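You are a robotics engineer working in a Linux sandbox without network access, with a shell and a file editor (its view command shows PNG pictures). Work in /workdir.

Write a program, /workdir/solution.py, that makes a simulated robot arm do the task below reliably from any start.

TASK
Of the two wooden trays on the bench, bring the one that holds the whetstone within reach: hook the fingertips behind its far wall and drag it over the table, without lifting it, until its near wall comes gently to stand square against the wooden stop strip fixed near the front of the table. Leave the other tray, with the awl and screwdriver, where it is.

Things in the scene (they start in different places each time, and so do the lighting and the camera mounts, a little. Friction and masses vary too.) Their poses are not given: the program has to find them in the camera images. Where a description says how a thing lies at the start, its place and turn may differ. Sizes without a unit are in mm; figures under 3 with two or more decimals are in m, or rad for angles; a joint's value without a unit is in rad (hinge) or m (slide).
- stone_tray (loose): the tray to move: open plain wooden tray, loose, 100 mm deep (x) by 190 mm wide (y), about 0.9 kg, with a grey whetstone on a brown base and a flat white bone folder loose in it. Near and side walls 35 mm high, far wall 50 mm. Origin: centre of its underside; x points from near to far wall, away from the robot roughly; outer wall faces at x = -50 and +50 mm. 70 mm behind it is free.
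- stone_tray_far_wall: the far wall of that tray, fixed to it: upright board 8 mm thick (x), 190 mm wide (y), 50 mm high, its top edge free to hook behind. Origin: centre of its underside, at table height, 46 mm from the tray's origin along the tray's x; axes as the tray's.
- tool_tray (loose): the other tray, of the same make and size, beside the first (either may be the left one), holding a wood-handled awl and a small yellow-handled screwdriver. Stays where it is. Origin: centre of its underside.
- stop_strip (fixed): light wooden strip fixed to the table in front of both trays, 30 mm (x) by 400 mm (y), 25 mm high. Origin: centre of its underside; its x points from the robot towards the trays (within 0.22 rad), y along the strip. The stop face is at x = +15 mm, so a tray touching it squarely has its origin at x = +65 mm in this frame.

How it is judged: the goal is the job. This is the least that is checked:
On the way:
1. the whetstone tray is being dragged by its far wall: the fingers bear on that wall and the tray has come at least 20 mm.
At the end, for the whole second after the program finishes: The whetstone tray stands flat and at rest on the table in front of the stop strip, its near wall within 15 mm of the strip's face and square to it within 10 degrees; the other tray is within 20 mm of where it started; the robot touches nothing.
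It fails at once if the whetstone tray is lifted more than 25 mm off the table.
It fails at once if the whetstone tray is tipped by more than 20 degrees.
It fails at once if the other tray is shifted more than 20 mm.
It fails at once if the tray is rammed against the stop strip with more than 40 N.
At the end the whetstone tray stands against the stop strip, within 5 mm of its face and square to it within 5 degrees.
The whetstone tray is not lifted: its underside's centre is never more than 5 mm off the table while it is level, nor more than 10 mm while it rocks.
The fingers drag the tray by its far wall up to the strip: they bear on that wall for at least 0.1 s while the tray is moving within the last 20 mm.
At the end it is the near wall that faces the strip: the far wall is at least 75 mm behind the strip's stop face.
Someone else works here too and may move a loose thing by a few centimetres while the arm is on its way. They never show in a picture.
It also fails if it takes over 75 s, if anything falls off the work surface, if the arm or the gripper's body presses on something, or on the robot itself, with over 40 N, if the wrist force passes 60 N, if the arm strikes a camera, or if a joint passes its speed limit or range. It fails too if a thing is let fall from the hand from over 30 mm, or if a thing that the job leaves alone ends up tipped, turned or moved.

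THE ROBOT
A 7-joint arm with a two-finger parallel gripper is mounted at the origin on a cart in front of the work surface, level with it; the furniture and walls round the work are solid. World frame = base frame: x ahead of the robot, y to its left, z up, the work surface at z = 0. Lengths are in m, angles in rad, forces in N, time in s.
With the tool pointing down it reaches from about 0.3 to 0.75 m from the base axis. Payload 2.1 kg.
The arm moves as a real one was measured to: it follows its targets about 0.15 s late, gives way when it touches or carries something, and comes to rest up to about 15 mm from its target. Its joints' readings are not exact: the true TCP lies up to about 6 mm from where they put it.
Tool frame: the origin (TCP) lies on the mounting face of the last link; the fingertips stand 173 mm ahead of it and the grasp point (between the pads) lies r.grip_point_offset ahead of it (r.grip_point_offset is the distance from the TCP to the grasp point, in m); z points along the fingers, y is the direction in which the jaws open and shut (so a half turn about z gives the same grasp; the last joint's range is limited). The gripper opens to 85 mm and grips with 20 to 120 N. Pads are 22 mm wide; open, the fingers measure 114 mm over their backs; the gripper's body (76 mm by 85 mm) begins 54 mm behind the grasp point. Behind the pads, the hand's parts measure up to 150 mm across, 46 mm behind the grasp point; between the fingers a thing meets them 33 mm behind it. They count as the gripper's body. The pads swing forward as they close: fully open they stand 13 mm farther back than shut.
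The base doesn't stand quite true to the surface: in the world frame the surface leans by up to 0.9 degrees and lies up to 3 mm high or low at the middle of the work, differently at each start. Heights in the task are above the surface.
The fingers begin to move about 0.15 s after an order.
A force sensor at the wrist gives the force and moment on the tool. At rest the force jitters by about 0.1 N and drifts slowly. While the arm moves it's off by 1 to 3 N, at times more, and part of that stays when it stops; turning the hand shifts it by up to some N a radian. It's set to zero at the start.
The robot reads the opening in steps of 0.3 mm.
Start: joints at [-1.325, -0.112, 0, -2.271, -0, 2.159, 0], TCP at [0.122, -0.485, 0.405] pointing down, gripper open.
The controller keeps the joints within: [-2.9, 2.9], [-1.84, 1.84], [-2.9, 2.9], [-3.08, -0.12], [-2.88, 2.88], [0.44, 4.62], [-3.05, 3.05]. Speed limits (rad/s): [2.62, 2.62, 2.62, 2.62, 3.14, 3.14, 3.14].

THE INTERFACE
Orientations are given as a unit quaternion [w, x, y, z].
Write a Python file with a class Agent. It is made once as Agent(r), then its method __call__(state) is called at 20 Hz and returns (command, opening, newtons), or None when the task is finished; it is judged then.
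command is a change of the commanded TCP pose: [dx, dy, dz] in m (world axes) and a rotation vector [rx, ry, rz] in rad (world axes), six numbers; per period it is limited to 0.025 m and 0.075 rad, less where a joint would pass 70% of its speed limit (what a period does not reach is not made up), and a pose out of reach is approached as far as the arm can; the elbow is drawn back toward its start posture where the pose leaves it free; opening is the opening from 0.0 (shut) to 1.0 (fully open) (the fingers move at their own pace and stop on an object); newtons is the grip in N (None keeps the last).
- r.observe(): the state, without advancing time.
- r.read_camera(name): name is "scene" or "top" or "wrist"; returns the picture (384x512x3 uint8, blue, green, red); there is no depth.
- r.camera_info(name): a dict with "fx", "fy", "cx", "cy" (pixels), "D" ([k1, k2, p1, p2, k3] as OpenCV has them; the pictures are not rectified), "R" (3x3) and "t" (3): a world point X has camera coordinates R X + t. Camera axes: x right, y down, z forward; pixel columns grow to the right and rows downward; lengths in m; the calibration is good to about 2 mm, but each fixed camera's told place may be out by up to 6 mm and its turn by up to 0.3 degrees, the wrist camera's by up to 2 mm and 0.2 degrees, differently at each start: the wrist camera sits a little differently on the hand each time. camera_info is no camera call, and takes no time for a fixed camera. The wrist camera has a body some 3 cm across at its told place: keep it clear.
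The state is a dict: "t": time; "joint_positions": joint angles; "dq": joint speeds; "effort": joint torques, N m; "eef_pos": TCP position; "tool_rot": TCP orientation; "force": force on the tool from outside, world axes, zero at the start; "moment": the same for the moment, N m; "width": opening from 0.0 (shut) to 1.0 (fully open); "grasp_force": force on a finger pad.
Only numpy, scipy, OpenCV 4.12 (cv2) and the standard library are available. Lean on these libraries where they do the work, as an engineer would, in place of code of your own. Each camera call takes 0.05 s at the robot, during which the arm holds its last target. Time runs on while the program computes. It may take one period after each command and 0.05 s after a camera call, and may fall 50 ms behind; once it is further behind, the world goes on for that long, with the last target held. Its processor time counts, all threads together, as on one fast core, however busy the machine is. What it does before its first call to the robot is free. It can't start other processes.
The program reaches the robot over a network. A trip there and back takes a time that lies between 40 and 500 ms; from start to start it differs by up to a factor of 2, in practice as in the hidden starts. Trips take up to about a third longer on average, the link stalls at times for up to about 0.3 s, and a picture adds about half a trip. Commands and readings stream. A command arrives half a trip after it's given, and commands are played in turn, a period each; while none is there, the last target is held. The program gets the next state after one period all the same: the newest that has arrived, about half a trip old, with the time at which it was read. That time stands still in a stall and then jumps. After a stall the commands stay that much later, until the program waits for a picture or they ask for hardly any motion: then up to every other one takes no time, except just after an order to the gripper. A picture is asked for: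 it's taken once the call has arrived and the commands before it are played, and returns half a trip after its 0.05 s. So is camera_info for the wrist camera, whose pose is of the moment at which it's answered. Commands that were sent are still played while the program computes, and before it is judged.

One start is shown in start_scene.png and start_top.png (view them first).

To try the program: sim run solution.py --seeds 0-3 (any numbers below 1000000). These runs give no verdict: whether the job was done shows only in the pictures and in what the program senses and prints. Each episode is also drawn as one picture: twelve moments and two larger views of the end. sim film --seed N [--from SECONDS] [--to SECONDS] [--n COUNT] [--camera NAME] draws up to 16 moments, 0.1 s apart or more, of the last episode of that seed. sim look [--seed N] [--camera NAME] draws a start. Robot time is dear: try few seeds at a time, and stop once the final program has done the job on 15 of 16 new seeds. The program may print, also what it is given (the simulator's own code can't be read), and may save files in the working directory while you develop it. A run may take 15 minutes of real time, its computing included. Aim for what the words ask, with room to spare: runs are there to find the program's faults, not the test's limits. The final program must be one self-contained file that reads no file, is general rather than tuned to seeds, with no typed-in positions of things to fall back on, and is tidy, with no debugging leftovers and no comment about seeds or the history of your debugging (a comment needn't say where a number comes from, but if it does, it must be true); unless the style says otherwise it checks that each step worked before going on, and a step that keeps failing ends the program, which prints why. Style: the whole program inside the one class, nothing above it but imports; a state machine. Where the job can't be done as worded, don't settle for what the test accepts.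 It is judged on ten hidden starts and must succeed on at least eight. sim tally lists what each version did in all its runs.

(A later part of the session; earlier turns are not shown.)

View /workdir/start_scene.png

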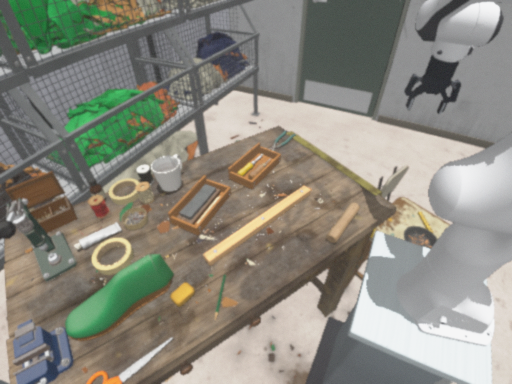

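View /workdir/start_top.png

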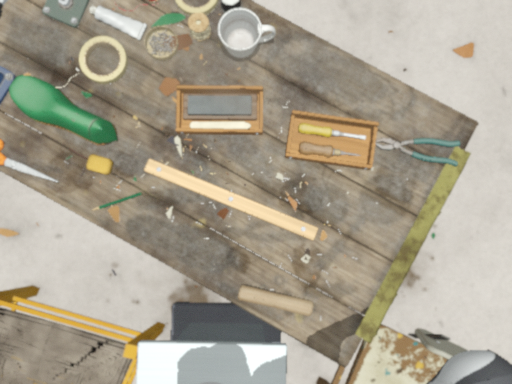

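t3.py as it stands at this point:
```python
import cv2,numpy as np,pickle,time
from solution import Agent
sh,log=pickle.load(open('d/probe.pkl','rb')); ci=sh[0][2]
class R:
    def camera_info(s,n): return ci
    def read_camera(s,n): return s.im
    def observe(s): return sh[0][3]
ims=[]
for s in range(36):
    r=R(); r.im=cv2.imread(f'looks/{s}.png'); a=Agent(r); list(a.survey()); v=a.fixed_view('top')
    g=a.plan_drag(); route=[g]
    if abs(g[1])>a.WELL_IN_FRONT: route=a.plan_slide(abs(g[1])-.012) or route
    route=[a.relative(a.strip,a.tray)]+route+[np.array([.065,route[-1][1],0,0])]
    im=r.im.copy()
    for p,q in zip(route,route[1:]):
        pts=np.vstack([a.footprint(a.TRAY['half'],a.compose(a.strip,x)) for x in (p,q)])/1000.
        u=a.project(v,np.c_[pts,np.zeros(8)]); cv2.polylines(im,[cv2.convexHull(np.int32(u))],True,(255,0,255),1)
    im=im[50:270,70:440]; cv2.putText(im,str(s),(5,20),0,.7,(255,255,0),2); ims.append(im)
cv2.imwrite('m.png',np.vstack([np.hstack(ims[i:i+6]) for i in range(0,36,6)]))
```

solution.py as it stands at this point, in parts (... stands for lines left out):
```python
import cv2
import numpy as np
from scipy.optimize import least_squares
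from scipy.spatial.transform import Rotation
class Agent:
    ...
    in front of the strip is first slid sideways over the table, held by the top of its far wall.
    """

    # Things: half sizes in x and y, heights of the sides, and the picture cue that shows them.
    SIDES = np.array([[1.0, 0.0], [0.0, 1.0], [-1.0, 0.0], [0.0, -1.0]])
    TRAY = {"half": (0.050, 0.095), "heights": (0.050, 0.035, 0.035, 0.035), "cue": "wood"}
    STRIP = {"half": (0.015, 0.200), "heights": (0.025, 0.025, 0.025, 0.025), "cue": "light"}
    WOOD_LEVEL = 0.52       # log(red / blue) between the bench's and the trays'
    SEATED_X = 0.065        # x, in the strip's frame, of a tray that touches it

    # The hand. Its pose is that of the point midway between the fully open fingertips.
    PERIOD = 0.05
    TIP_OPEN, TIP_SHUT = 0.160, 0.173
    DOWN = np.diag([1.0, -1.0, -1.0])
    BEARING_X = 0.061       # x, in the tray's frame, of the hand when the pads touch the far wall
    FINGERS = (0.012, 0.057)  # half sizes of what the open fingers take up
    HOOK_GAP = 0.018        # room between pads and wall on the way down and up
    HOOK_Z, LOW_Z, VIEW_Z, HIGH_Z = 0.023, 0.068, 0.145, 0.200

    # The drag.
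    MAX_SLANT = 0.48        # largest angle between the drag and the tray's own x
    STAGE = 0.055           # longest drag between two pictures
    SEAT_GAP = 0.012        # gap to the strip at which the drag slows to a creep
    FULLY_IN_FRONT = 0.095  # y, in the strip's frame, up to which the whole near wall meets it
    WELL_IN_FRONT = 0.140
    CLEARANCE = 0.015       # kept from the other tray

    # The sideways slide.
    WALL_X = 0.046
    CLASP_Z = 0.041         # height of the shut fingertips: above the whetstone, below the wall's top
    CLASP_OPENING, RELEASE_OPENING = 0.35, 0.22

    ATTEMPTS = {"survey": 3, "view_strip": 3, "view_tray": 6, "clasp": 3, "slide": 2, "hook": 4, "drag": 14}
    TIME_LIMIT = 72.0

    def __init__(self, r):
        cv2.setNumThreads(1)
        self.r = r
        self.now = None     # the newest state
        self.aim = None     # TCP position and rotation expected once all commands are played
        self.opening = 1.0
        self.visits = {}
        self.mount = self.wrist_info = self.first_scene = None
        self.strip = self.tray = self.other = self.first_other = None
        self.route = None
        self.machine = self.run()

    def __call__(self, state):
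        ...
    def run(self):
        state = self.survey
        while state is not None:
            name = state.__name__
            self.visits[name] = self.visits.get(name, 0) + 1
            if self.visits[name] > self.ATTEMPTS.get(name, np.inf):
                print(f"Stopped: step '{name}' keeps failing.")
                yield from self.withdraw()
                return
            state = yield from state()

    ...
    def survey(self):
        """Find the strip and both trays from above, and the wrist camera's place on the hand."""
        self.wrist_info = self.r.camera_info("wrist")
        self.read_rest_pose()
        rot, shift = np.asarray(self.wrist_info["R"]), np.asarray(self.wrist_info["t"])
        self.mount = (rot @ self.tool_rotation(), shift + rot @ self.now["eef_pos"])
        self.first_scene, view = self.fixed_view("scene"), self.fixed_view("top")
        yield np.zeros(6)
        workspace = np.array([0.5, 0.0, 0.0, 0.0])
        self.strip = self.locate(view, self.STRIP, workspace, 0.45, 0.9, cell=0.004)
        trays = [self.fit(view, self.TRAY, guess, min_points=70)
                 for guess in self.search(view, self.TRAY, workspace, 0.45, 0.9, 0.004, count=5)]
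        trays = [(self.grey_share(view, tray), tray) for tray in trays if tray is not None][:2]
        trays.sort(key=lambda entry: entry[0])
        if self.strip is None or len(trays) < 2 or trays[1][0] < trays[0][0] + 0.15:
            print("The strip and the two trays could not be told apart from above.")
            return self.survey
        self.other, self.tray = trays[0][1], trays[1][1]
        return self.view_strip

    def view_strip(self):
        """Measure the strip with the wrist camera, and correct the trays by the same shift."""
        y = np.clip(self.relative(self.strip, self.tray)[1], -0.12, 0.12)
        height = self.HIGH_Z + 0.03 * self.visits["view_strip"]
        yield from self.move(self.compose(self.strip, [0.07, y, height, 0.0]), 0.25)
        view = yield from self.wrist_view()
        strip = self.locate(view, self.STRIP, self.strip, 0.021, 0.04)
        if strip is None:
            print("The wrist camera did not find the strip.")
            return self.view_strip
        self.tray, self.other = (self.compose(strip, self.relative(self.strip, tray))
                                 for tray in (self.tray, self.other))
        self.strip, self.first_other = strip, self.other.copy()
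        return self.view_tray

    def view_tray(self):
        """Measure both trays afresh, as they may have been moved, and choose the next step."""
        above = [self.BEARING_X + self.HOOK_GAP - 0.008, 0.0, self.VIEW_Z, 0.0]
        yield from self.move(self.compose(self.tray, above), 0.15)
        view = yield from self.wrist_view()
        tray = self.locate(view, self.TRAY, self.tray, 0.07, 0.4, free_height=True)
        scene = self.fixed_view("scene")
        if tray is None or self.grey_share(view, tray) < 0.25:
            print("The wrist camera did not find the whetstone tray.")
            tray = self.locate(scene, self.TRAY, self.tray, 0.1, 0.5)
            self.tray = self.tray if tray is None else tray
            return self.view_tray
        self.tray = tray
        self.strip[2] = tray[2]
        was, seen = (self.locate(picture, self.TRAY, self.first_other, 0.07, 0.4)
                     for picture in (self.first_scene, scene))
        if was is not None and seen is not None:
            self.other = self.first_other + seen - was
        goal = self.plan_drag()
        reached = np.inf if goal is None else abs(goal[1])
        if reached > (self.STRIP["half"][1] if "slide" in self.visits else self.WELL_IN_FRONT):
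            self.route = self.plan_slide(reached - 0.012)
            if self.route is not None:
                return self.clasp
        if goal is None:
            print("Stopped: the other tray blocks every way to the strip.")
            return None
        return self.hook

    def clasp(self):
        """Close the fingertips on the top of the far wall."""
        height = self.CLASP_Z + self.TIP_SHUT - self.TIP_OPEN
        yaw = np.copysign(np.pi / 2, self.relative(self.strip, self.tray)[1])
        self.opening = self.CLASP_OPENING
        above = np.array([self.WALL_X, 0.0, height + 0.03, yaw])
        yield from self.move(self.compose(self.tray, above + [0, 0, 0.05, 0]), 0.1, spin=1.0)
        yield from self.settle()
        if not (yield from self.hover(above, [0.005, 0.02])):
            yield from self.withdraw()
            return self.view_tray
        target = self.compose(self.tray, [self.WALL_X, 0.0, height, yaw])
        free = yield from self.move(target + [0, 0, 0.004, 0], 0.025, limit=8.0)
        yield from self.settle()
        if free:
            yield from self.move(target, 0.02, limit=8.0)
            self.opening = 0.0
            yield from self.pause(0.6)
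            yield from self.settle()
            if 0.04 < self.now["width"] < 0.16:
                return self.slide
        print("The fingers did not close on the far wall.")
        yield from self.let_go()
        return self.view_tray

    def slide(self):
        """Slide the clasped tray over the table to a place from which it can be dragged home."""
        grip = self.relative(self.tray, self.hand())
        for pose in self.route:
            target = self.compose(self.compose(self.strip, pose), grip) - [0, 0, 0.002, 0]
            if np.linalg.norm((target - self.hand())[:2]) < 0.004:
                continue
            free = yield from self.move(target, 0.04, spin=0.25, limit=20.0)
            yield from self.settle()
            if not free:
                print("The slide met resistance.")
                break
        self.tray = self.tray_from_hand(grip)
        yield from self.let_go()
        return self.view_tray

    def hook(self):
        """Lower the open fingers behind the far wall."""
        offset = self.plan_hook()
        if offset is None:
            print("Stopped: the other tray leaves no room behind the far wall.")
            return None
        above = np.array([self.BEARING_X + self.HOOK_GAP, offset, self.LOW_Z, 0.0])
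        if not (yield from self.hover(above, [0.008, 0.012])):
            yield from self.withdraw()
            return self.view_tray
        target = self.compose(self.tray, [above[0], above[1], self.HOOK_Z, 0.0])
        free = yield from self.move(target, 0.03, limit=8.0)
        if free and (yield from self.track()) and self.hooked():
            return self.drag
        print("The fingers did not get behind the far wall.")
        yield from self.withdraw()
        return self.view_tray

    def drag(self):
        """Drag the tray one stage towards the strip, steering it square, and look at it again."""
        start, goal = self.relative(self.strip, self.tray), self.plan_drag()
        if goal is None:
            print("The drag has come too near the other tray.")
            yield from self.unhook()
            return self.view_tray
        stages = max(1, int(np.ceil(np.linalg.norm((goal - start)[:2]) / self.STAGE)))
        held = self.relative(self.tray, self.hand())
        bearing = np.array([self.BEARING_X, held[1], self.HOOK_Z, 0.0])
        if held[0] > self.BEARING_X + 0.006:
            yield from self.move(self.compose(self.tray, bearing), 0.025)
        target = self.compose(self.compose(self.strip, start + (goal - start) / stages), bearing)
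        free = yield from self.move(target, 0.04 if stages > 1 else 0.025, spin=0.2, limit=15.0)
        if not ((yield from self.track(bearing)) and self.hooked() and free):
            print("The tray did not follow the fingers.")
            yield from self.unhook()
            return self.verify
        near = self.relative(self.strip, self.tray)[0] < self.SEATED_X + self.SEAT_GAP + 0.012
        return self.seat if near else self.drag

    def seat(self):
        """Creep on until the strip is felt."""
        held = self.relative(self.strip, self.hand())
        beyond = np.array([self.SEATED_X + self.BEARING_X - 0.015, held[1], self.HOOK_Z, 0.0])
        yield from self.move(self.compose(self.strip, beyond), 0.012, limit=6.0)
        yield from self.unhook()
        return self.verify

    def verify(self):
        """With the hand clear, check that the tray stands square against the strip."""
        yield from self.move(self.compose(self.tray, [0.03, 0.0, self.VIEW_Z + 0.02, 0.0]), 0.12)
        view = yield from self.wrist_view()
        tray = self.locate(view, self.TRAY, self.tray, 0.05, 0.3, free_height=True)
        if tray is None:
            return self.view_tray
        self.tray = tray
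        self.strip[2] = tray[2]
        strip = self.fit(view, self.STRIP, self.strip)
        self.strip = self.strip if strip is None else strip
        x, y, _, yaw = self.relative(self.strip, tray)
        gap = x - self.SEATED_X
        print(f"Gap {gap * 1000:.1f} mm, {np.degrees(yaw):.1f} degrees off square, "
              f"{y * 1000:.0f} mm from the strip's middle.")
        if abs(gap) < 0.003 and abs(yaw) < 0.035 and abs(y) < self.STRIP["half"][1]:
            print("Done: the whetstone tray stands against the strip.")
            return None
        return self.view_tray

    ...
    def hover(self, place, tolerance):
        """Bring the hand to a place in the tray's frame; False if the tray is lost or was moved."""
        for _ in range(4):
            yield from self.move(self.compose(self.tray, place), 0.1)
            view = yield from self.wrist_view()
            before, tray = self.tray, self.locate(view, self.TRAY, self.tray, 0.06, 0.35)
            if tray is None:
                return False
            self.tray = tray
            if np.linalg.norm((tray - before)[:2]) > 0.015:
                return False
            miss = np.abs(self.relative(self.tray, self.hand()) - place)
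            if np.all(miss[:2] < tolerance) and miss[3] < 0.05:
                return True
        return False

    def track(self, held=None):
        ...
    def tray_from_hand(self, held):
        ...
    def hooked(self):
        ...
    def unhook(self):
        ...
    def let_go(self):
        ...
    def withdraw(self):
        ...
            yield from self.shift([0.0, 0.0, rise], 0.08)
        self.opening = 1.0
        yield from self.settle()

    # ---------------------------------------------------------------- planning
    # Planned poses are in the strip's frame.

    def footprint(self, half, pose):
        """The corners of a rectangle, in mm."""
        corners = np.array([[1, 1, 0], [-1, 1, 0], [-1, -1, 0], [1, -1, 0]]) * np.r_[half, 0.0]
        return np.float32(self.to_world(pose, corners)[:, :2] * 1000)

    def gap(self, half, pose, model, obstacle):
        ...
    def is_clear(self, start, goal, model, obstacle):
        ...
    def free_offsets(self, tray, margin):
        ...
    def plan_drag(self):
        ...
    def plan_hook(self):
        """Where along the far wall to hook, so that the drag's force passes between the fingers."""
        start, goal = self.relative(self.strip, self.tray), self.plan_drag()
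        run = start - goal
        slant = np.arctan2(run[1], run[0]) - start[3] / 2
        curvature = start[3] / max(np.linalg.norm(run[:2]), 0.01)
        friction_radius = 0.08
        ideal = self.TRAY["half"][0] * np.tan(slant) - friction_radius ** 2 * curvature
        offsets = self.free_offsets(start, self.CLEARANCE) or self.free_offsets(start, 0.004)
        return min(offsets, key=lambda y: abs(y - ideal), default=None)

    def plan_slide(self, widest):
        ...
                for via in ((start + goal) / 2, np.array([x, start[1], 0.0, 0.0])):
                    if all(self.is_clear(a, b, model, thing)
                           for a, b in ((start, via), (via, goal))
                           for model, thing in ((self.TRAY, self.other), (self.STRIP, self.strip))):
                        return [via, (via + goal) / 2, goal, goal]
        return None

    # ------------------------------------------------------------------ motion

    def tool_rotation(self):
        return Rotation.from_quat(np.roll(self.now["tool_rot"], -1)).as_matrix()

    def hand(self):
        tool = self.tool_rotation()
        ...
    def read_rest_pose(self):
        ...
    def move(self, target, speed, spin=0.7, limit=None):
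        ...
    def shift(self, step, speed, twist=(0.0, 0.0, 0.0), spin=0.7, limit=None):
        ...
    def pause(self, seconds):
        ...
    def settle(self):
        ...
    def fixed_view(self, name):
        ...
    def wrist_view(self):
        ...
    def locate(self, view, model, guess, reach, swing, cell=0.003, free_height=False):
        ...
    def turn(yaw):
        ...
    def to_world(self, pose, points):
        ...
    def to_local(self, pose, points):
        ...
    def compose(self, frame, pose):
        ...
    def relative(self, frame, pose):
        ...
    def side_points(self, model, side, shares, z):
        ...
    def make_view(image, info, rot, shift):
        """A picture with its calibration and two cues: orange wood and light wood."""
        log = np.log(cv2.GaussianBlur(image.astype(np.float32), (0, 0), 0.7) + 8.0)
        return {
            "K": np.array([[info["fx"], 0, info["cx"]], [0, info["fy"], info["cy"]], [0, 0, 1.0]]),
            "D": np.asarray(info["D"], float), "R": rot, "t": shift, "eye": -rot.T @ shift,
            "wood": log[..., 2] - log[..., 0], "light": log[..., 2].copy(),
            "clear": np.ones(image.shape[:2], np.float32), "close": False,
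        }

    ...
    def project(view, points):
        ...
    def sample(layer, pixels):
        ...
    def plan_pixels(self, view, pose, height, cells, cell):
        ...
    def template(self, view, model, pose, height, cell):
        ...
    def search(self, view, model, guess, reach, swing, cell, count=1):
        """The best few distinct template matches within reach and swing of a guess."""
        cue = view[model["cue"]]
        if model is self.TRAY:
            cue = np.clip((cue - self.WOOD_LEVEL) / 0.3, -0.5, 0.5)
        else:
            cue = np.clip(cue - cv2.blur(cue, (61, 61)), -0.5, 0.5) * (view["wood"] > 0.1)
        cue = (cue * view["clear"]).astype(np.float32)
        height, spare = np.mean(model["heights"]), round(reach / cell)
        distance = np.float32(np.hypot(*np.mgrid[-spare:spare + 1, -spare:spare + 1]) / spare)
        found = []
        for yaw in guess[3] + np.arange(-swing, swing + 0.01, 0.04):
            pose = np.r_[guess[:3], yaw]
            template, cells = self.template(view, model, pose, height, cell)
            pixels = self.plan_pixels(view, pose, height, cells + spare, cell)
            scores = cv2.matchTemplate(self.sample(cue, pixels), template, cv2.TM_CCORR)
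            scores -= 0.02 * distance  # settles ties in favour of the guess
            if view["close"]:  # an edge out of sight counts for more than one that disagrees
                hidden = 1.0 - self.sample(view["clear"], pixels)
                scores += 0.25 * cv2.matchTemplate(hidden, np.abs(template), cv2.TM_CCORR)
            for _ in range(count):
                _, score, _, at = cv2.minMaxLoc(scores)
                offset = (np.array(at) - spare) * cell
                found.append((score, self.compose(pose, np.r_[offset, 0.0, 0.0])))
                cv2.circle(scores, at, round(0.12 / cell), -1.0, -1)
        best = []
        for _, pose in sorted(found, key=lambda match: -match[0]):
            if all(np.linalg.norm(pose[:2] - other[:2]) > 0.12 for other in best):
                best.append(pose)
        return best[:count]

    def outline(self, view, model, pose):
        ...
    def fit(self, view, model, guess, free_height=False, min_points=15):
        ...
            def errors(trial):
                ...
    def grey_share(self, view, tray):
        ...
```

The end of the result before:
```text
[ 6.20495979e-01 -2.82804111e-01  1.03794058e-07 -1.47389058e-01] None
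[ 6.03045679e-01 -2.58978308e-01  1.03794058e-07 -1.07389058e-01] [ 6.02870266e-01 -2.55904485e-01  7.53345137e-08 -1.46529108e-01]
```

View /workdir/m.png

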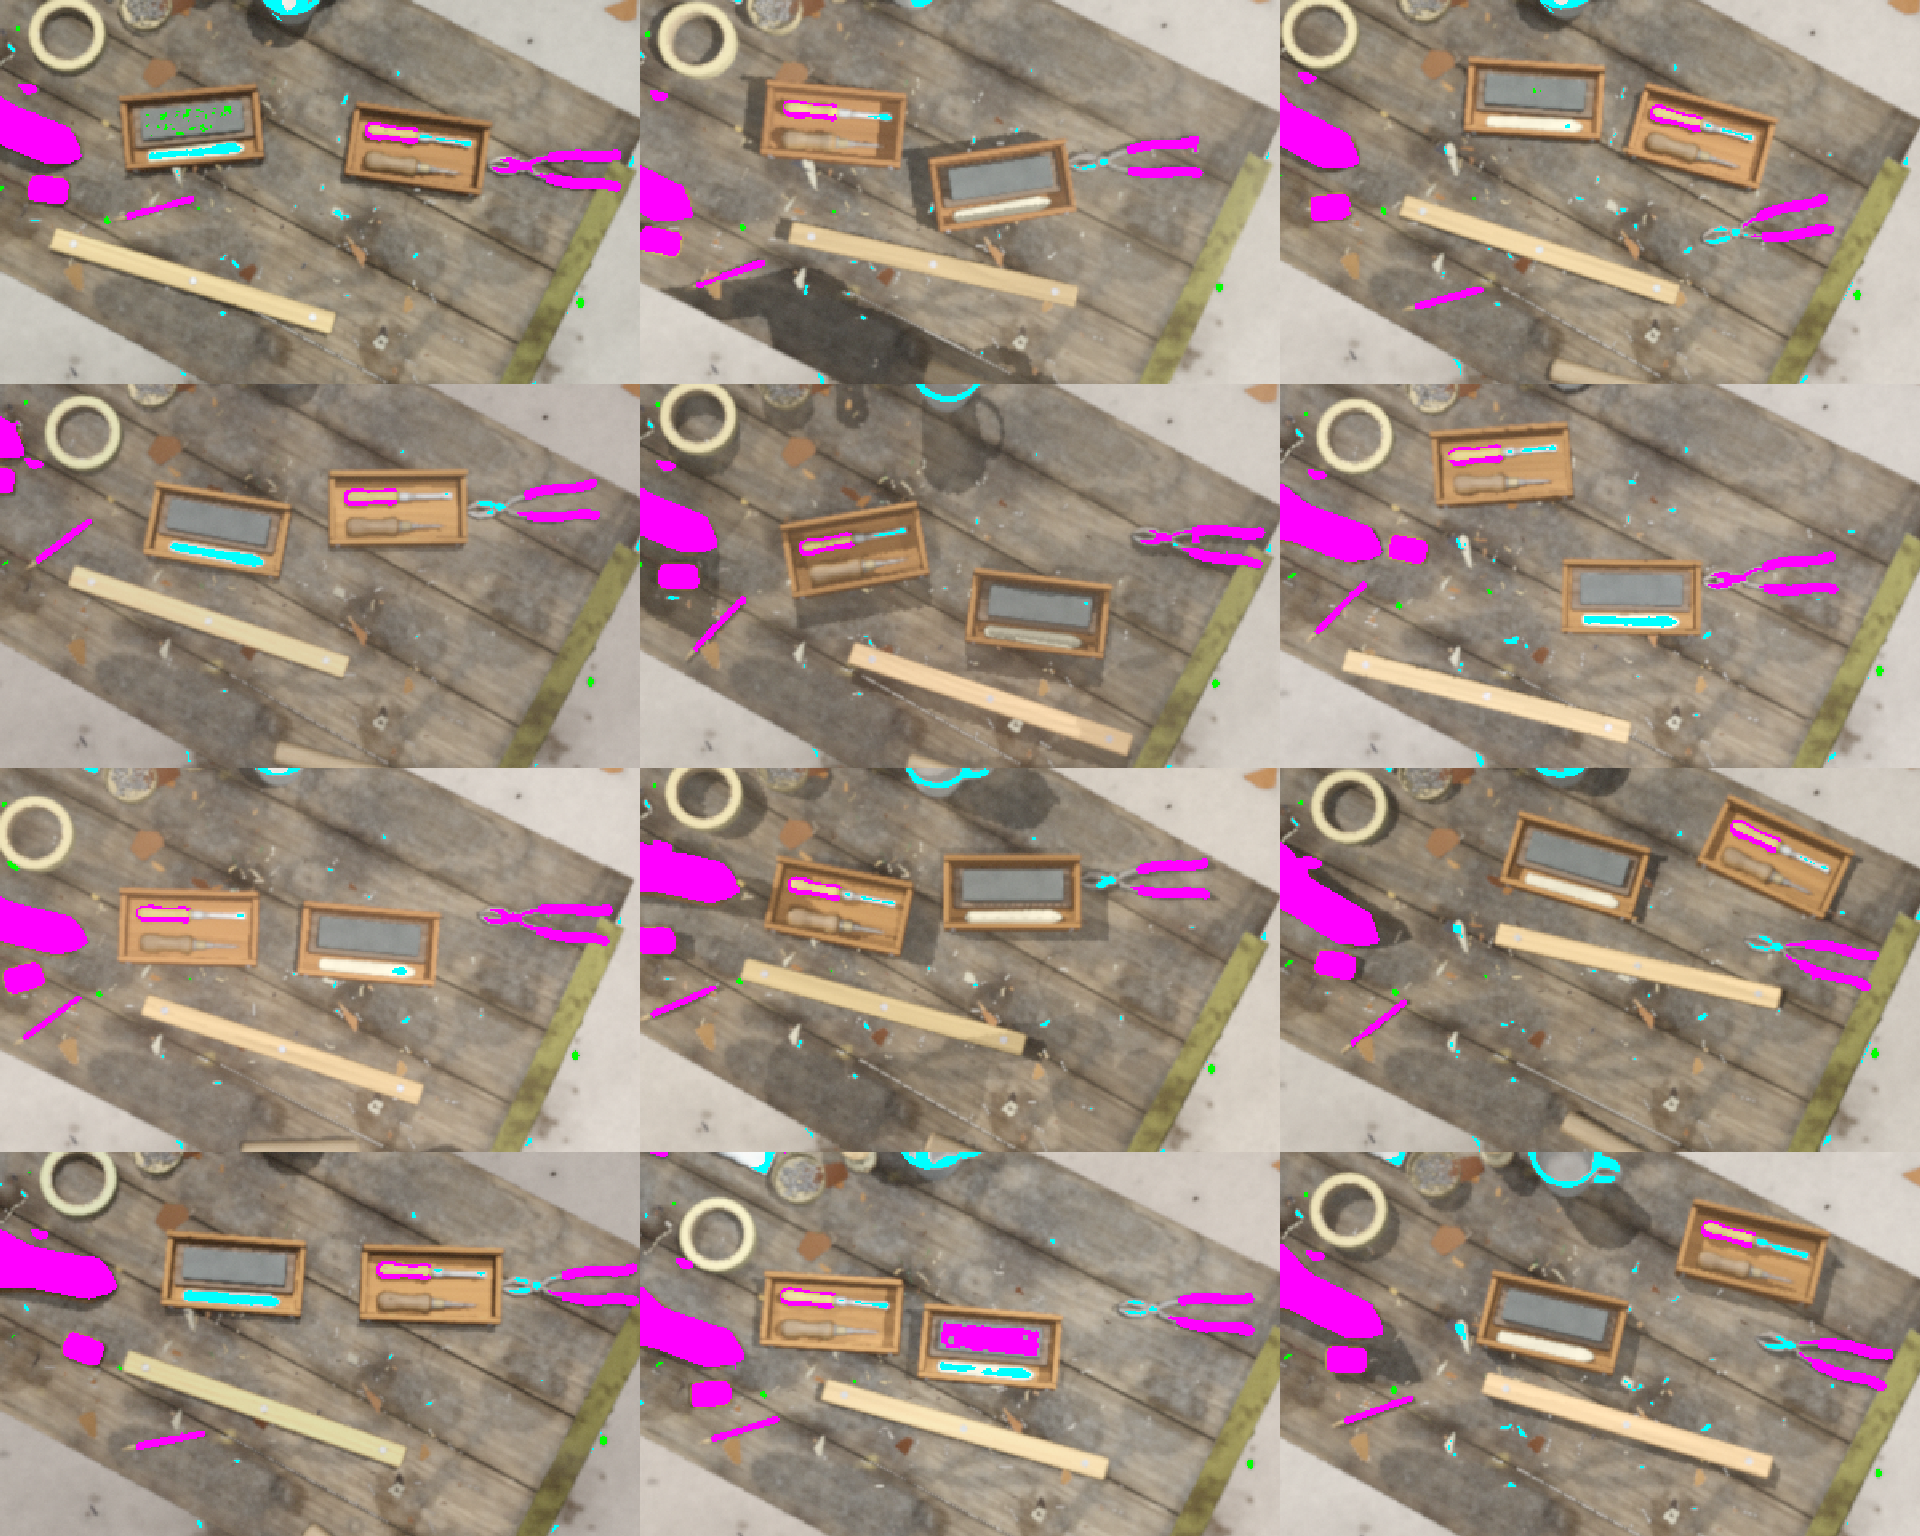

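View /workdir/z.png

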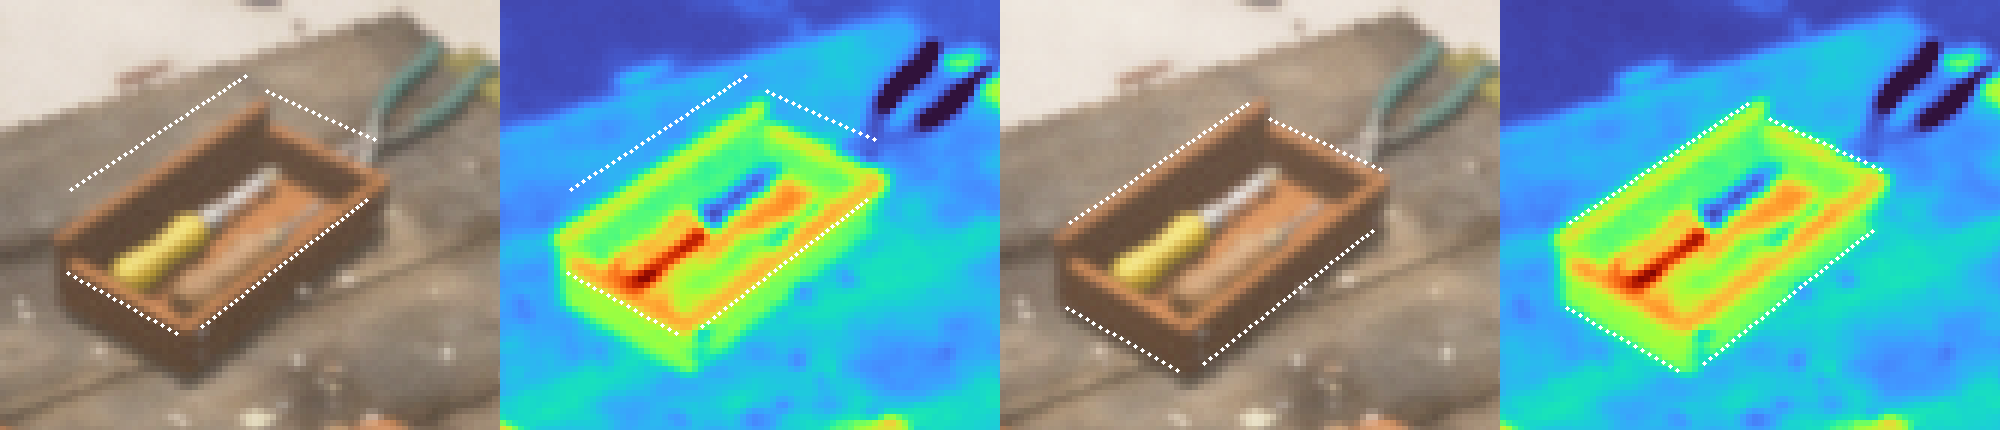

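```bash
cd /workdir; python3 - <<'E'
s=open('solution.py').read()
def rep(a,b):
    global s
    assert s.count(a)==1,(a,s.count(a)); s=s.replace(a,b)
def between(a,b,new):
    global s
    i=s.index(a); j=s.index(b,i); s=s[:i]+new+s[j:]
rep("    WOOD_LEVEL = 0.52       # log(red / blue) between the bench's and the trays'\n","")
rep("""            cue = np.clip((cue - self.WOOD_LEVEL) / 0.3, -0.5, 0.5)
""","""            level = 0.52 if view["close"] else 0.42  # between the bench's colour and the trays'
            cue = np.clip((cue - level) / 0.25, -0.5, 0.5)
""")
rep('''"light": log[..., 2].copy(),
''','''"green": log[..., 1] - log[..., 2],
            "light": log[..., 2].copy(),
''')
rep("A picture with its calibration and two cues: orange wood and light wood.","A picture's calibration and cues; the log colour ratios hardly change in shadow.")
rep("""    CLEARANCE = 0.015       # kept from the other tray
""","""    CLEARANCE = 0.015       # kept from other things
""")
rep("0.023, 0.068","0.026, 0.068")
rep("        self.route = None\n","        self.clutter = self.route = self.drag_force = None\n")
rep("""        self.other, self.tray = trays[0][1], trays[1][1]
""","""        self.other, self.tray = trays[0][1], trays[1][1]
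        self.clutter = self.find_clutter(view)
""")
between("        goal = self.plan_drag()\n        reached","    def clasp(",'''        goal = self.plan_drag(self.obstacles())
        reached = np.inf if goal is None else abs(goal[1])
        if reached > (self.STRIP["half"][1] if "slide" in self.visits else self.WELL_IN_FRONT):
            self.route = self.plan_slide(reached - 0.012)
            if self.route is not None:
                return self.clasp
        if goal is None:
            print("No way to the strip is clear of everything; keeping clear of the other tray.")
        return self.hook

''')
between("        for pose in self.route:","        self.tray = self.tray_from_hand(grip)",'''        free = True
        for pose in self.route:
            target = self.compose(self.compose(self.strip, pose), grip) - [0, 0, 0.002, 0]
            for _ in range(4):
                way = target - self.hand()
                length = np.linalg.norm(way[:2])
                if not free or length < 0.005:
                    break
                stage = target - way * [1, 1, 0, 1] * max(1.0 - 0.09 / length, 0.0)
                free = yield from self.move(stage, 0.04, spin=0.25, limit=20.0)
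                yield from self.settle()
        if not free:
            print("The slide met resistance.")
''')
rep("""            print("Stopped: the other tray leaves no room behind the far wall.")""","""            print("Stopped: the other tray leaves no room to hook and drag.")""")
rep("""        start, goal = self.relative(self.strip, self.tray), self.plan_drag()
        if goal is None:""","""        start, goal = self.relative(self.strip, self.tray), self.drag_goal()
        if goal is None:""")
rep("""        near = self.relative(self.strip, self.tray)[0] < self.SEATED_X + self.SEAT_GAP + 0.012
        return self.seat if near else self.drag
""","""        if self.relative(self.strip, self.tray)[0] > self.SEATED_X + self.SEAT_GAP + 0.012:
            return self.drag
        self.drag_force = np.array(self.now["force"])
        return self.seat
""")
between("    def seat(","    def verify(",'''    def seat(self):
        """Creep on until the strip is felt."""
        touching = self.SEATED_X + self.BEARING_X
        y = self.relative(self.strip, self.hand())[1]
        beyond = self.compose(self.strip, [touching - 0.009, y, self.HOOK_Z, 0.0])
        yield from self.move(beyond, 0.012, limit=6.0)
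        yield from self.settle()
        pressing = (self.now["force"] - self.drag_force) @ self.turn(self.strip[3])[:, 0]
        arrived = self.relative(self.strip, self.hand())[0] < touching + 0.004
        if pressing < (2.5 if arrived else 8.0):
            return self.seat
        yield from self.unhook()
        return self.verify

''')
rep('''    ATTEMPTS = {"survey": 3, "view_strip": 3, "view_tray": 6, "clasp": 3, "slide": 2, "hook": 4, "drag": 14}''','''    ATTEMPTS = {"survey": 3, "view_strip": 3, "view_tray": 6, "clasp": 3, "hook": 4, "drag": 14,
                "seat": 6, "verify": 3}''')
rep("""        return self.view_tray

    # ----------------------------------------------------------- parts""","""        if self.visits["verify"] == self.ATTEMPTS["verify"]:
            print("Stopped: the tray will not come to stand against the strip.")
            return None
        return self.view_tray

    # ----------------------------------------------------------- parts""")
rep("""        if tray is None:
            return self.view_tray
        self.tray = tray
        self.strip[2]""","""        if tray is None:
            print("The wrist camera did not find the tray after the drag.")
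            return self.view_tray
        self.tray = tray
        self.strip[2]""")
rep("""                yield from self.withdraw()
                return
""","""                yield from (self.unhook() if name in ("drag", "seat") else self.withdraw())
                return
""")
between("    def footprint(","    # ------------------------------------------------------------------ motion",'''    def rim(self, model, pose):
        """Closely spaced points round a thing, in the strip's frame."""
        points = [self.side_points(model, side, np.linspace(-1, 1, 41), 0.0) for side in range(4)]
        return self.to_world(self.relative(self.strip, pose), np.vstack(points))

    def obstacles(self):
        return np.vstack([self.rim(self.TRAY, self.other), self.clutter])

    def room(self, half, pose, points):
        """Each point's distance from a rectangle at a pose; negative inside it."""
        beyond = np.abs(self.to_local(pose, points)[..., :2]) - half
        return np.linalg.norm(np.maximum(beyond, 0), axis=-1) + np.minimum(beyond.max(axis=-1), 0)

    def is_clear(self, start, goal, points):
        """Whether the tray, moved straight, keeps its clearance, or at least what it had."""
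        gaps = [self.room(self.TRAY["half"], pose, points).min()
                for pose in np.linspace(start, goal, 9)]
        return min(gaps) >= min(self.CLEARANCE, gaps[0] - 0.001)

    def free_offsets(self, tray, margin):
        """The places along the far wall at which the fingers come down clear of the other tray."""
        x, other = self.BEARING_X + self.HOOK_GAP, self.rim(self.TRAY, self.other)
        return [y for y in np.linspace(-0.024, 0.024, 9)
                if self.room(self.FINGERS, self.compose(tray, [x, y, 0, 0]), other).min() > margin]

    def plan_drag(self, obstacles):
        """Where the drag should end: in front of the strip, on a slant the pads can hold."""
        start = self.relative(self.strip, self.tray)
        run = max(start[0] - self.SEATED_X - self.SEAT_GAP, 0.0)
        natural = start[3] / 2
        spread = max(self.MAX_SLANT - abs(natural), 0.0)
        slants = natural + np.linspace(-spread, spread, 21)
        ys = start[1] - run * np.tan(slants)
        costs = np.maximum(np.abs(ys) - self.FULLY_IN_FRONT, 0.0) + 0.001 * np.abs(slants - natural)
        for y in ys[np.argsort(costs)]:
            if self.is_clear(start, np.array([self.SEATED_X, y, 0.0, 0.0]), obstacles):
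                return np.array([start[0] - run, y, 0.0, 0.0])
        return None

    def drag_goal(self):
        """A goal clear of everything or, failing that, at least of the other tray."""
        goal = self.plan_drag(self.obstacles())
        return self.plan_drag(self.rim(self.TRAY, self.other)) if goal is None else goal

    def plan_hook(self):
        """Where along the far wall to hook, so that the drag's force passes between the fingers."""
        start, goal = self.relative(self.strip, self.tray), self.drag_goal()
        if goal is None:
            return None
        run = start - goal
        slant = np.arctan2(run[1], run[0]) - start[3] / 2
        curvature = start[3] / max(np.linalg.norm(run[:2]), 0.01)
        friction_radius = 0.08
        ideal = self.TRAY["half"][0] * np.tan(slant) - friction_radius ** 2 * curvature
        offsets = self.free_offsets(start, self.CLEARANCE) or self.free_offsets(start, 0.004)
        return min(offsets, key=lambda y: abs(y - ideal), default=None)

    def plan_slide(self, widest):
        """Waypoints to the free place most nearly in front of the strip, with |y| below widest."""
        start = self.relative(self.strip, self.tray)
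        obstacles = self.obstacles()
        with_strip = np.vstack([obstacles, self.rim(self.STRIP, self.strip)])
        xs = self.SEATED_X + np.array([0.16, 0.13, 0.10, 0.06, 0.035, 0.024])
        xs = xs[xs <= max(start[0], xs[-2])]
        ys = np.arange(-0.19, 0.191, 0.005)
        ys = ys[np.abs(ys) < widest]
        costs = np.maximum(np.abs(ys) - self.FULLY_IN_FRONT, 0.0) + 0.1 * np.abs(ys - start[1])
        for y in ys[np.argsort(costs)]:
            home = np.array([self.SEATED_X, y, 0.0, 0.0])
            if self.room(self.TRAY["half"], home, obstacles).min() < self.CLEARANCE:
                continue
            for x in xs:
                goal, corner = np.array([x, y, 0.0, 0.0]), np.array([x, start[1], 0.0, 0.0])
                if not (self.free_offsets(goal, 0.012) and self.is_clear(home, goal, obstacles)):
                    continue
                for route in ([goal], [corner, goal]):
                    if all(self.is_clear(a, b, with_strip) for a, b in zip([start] + route, route)):
                        return route
        return None

''')
s+='''
    def find_clutter(self, view):
        """Points, in the strip's frame, on green or yellow things and the bright metal on them."""
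        cell, cells = 0.002, (100, 210)
        middle = np.array([cells[0] * cell + self.STRIP["half"][0] + 0.006, 0.0, 0.0, 0.0])
        pixels = self.plan_pixels(view, self.compose(self.strip, middle), 0.005, cells, cell)
        wood, green, light = (self.sample(view[cue], pixels) for cue in ("wood", "green", "light"))
        rows, columns = np.indices(wood.shape)
        points = np.dstack([columns - cells[0], rows - cells[1], 0 * rows]) * cell + middle[:3]
        outside = np.all([self.room(self.TRAY["half"], self.relative(self.strip, tray), points) > 0
                          for tray in (self.tray, self.other)], axis=0)
        paint = outside & ((green > 0.04) | ((wood > 0.6) & (green > -0.16)))
        metal = outside & (wood < np.median(wood) - 0.06) & (light > cv2.blur(light, (21, 21)) + 0.1)
        count, labels = cv2.connectedComponents(cv2.dilate(np.uint8(paint | metal), np.ones((5, 5))))
        large = np.bincount(labels[paint], minlength=count) >= 60  # smaller specks are flat scraps
        thing = np.uint8(large[labels] & (paint | metal))
        return points[thing > cv2.erode(thing, np.ones((3, 3)))][::2]
'''
open('solution.py','w').write(s)
E
python3 - <<'E'
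s=open('/workdir/t3.py').read()
s=s.replace("g=a.plan_drag(); route=[g]\n    if abs(g[1])>a.WELL_IN_FRONT: route=a.plan_slide(abs(g[1])-.012) or route",
"t=time.time(); g=a.plan_drag(a.obstacles()); route=[a.drag_goal()]; re=np.inf if g is None else abs(g[1]); sl=None\n    if re>a.WELL_IN_FRONT: sl=a.plan_slide(re-.012); route=sl or route\n    if re>a.WELL_IN_FRONT: print(s,re,sl,len(a.clutter),round(time.time()-t,2))")
s=s.replace("a.footprint(a.TRAY['half'],a.compose(a.strip,x)) for x in (p,q)])/1000.","a.to_world(a.compose(a.strip,x),np.array([[1,1,0],[1,-1,0],[-1,1,0],[-1,-1,0]])*[.05,.095,0])[:,:2] for x in (p,q)])")
s=s.replace("    im=im[50:270","    for u in a.project(v,a.to_world(a.strip,a.clutter)): cv2.circle(im,np.int32(u.round()),0,(0,0,255))\n    im=im[50:270")
open('/workdir/t3.py','w').write(s)
E
python3 t3.py
cat > t5.py <<'E'
import sys,pickle,glob,numpy as np
from solution import Agent
a=Agent(None);k=np.array([1e3,1e3,1e3,57.3])
for fn in sorted(glob.glob('d/run_*')):
  log,views=pickle.load(open(fn,'rb'))
  top=[w for w in views if w['info']['fx']>500][0]; T=[p for c,g,p in top['fits'] if c=='wood' and p is not None]
  for w in [w for w in views if w['info']['fx']<300][:2]:
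    v=a.make_view(w['image'],w['info'],w['R'],w['t'])
    r=[a.locate(v,a.TRAY,p,.07,.4) for p in T]
    print(fn,round(w['time']),[None if q is None else ((q-p)*k).round(1).tolist() for p,q in zip(T,r)])
E
python3 t5.py
```

View /workdir/m.png

```text
7 0.25084790537545437 [array([0.089, 0.16 , 0.   , 0.   ])] 261 0.02
8 inf [array([0.125, 0.095, 0.   , 0.   ])] 306 0.02
18 0.1986470725990956 [array([0.1  , 0.095, 0.   , 0.   ])] 347 0.01
19 0.24087125243011306 [array([0.089     , 0.26203197, 0.        , 0.        ]), array([ 0.089, -0.045,  0.   ,  0.   ])] 250 0.05
31 inf None 562 0.23
34 0.18981713886077733 [array([0.089, 0.17 , 0.   , 0.   ])] 284 0.02
d/run_17992203432.pkl 8 [[-10.3, -1.6, -0.0, -1.1], [-7.4, -5.4, -0.0, -0.2]]
d/run_17992205072.pkl 9 [[-5.2, -1.0, -0.0, -0.8], [-7.4, 1.7, -0.0, -0.8]]
d/run_17992205072.pkl 31 [[-32.3, -72.7, -0.0, -28.2], [-7.7, 1.4, -0.0, -0.7]]
d/run_17992208456.pkl 0 [[-0.9, 6.6, -0.0, 0.8], [3.2, 8.1, -0.0, 0.7]]
d/run_17992208456.pkl 8 [[-1.0, 6.4, -0.0, 0.6], [2.3, 9.2, -0.0, 0.5]]
d/run_17992208904.pkl 0 [[-5.4, -5.9, -0.0, -0.5], [-5.2, -6.2, -0.0, -0.3]]
d/run_17992208904.pkl 9 [[-5.3, -6.1, -0.0, -0.5], [-5.3, -6.0, -0.0, -0.1]]
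d/run_17992209357.pkl 0 [[-3.3, -8.0, -0.0, -0.1], [-3.3, -9.7, -0.0, 0.3]]
d/run_17992209357.pkl 9 [[-4.2, -8.0, -0.0, 0.2], [-3.4, -9.5, -0.0, -0.2]]
```

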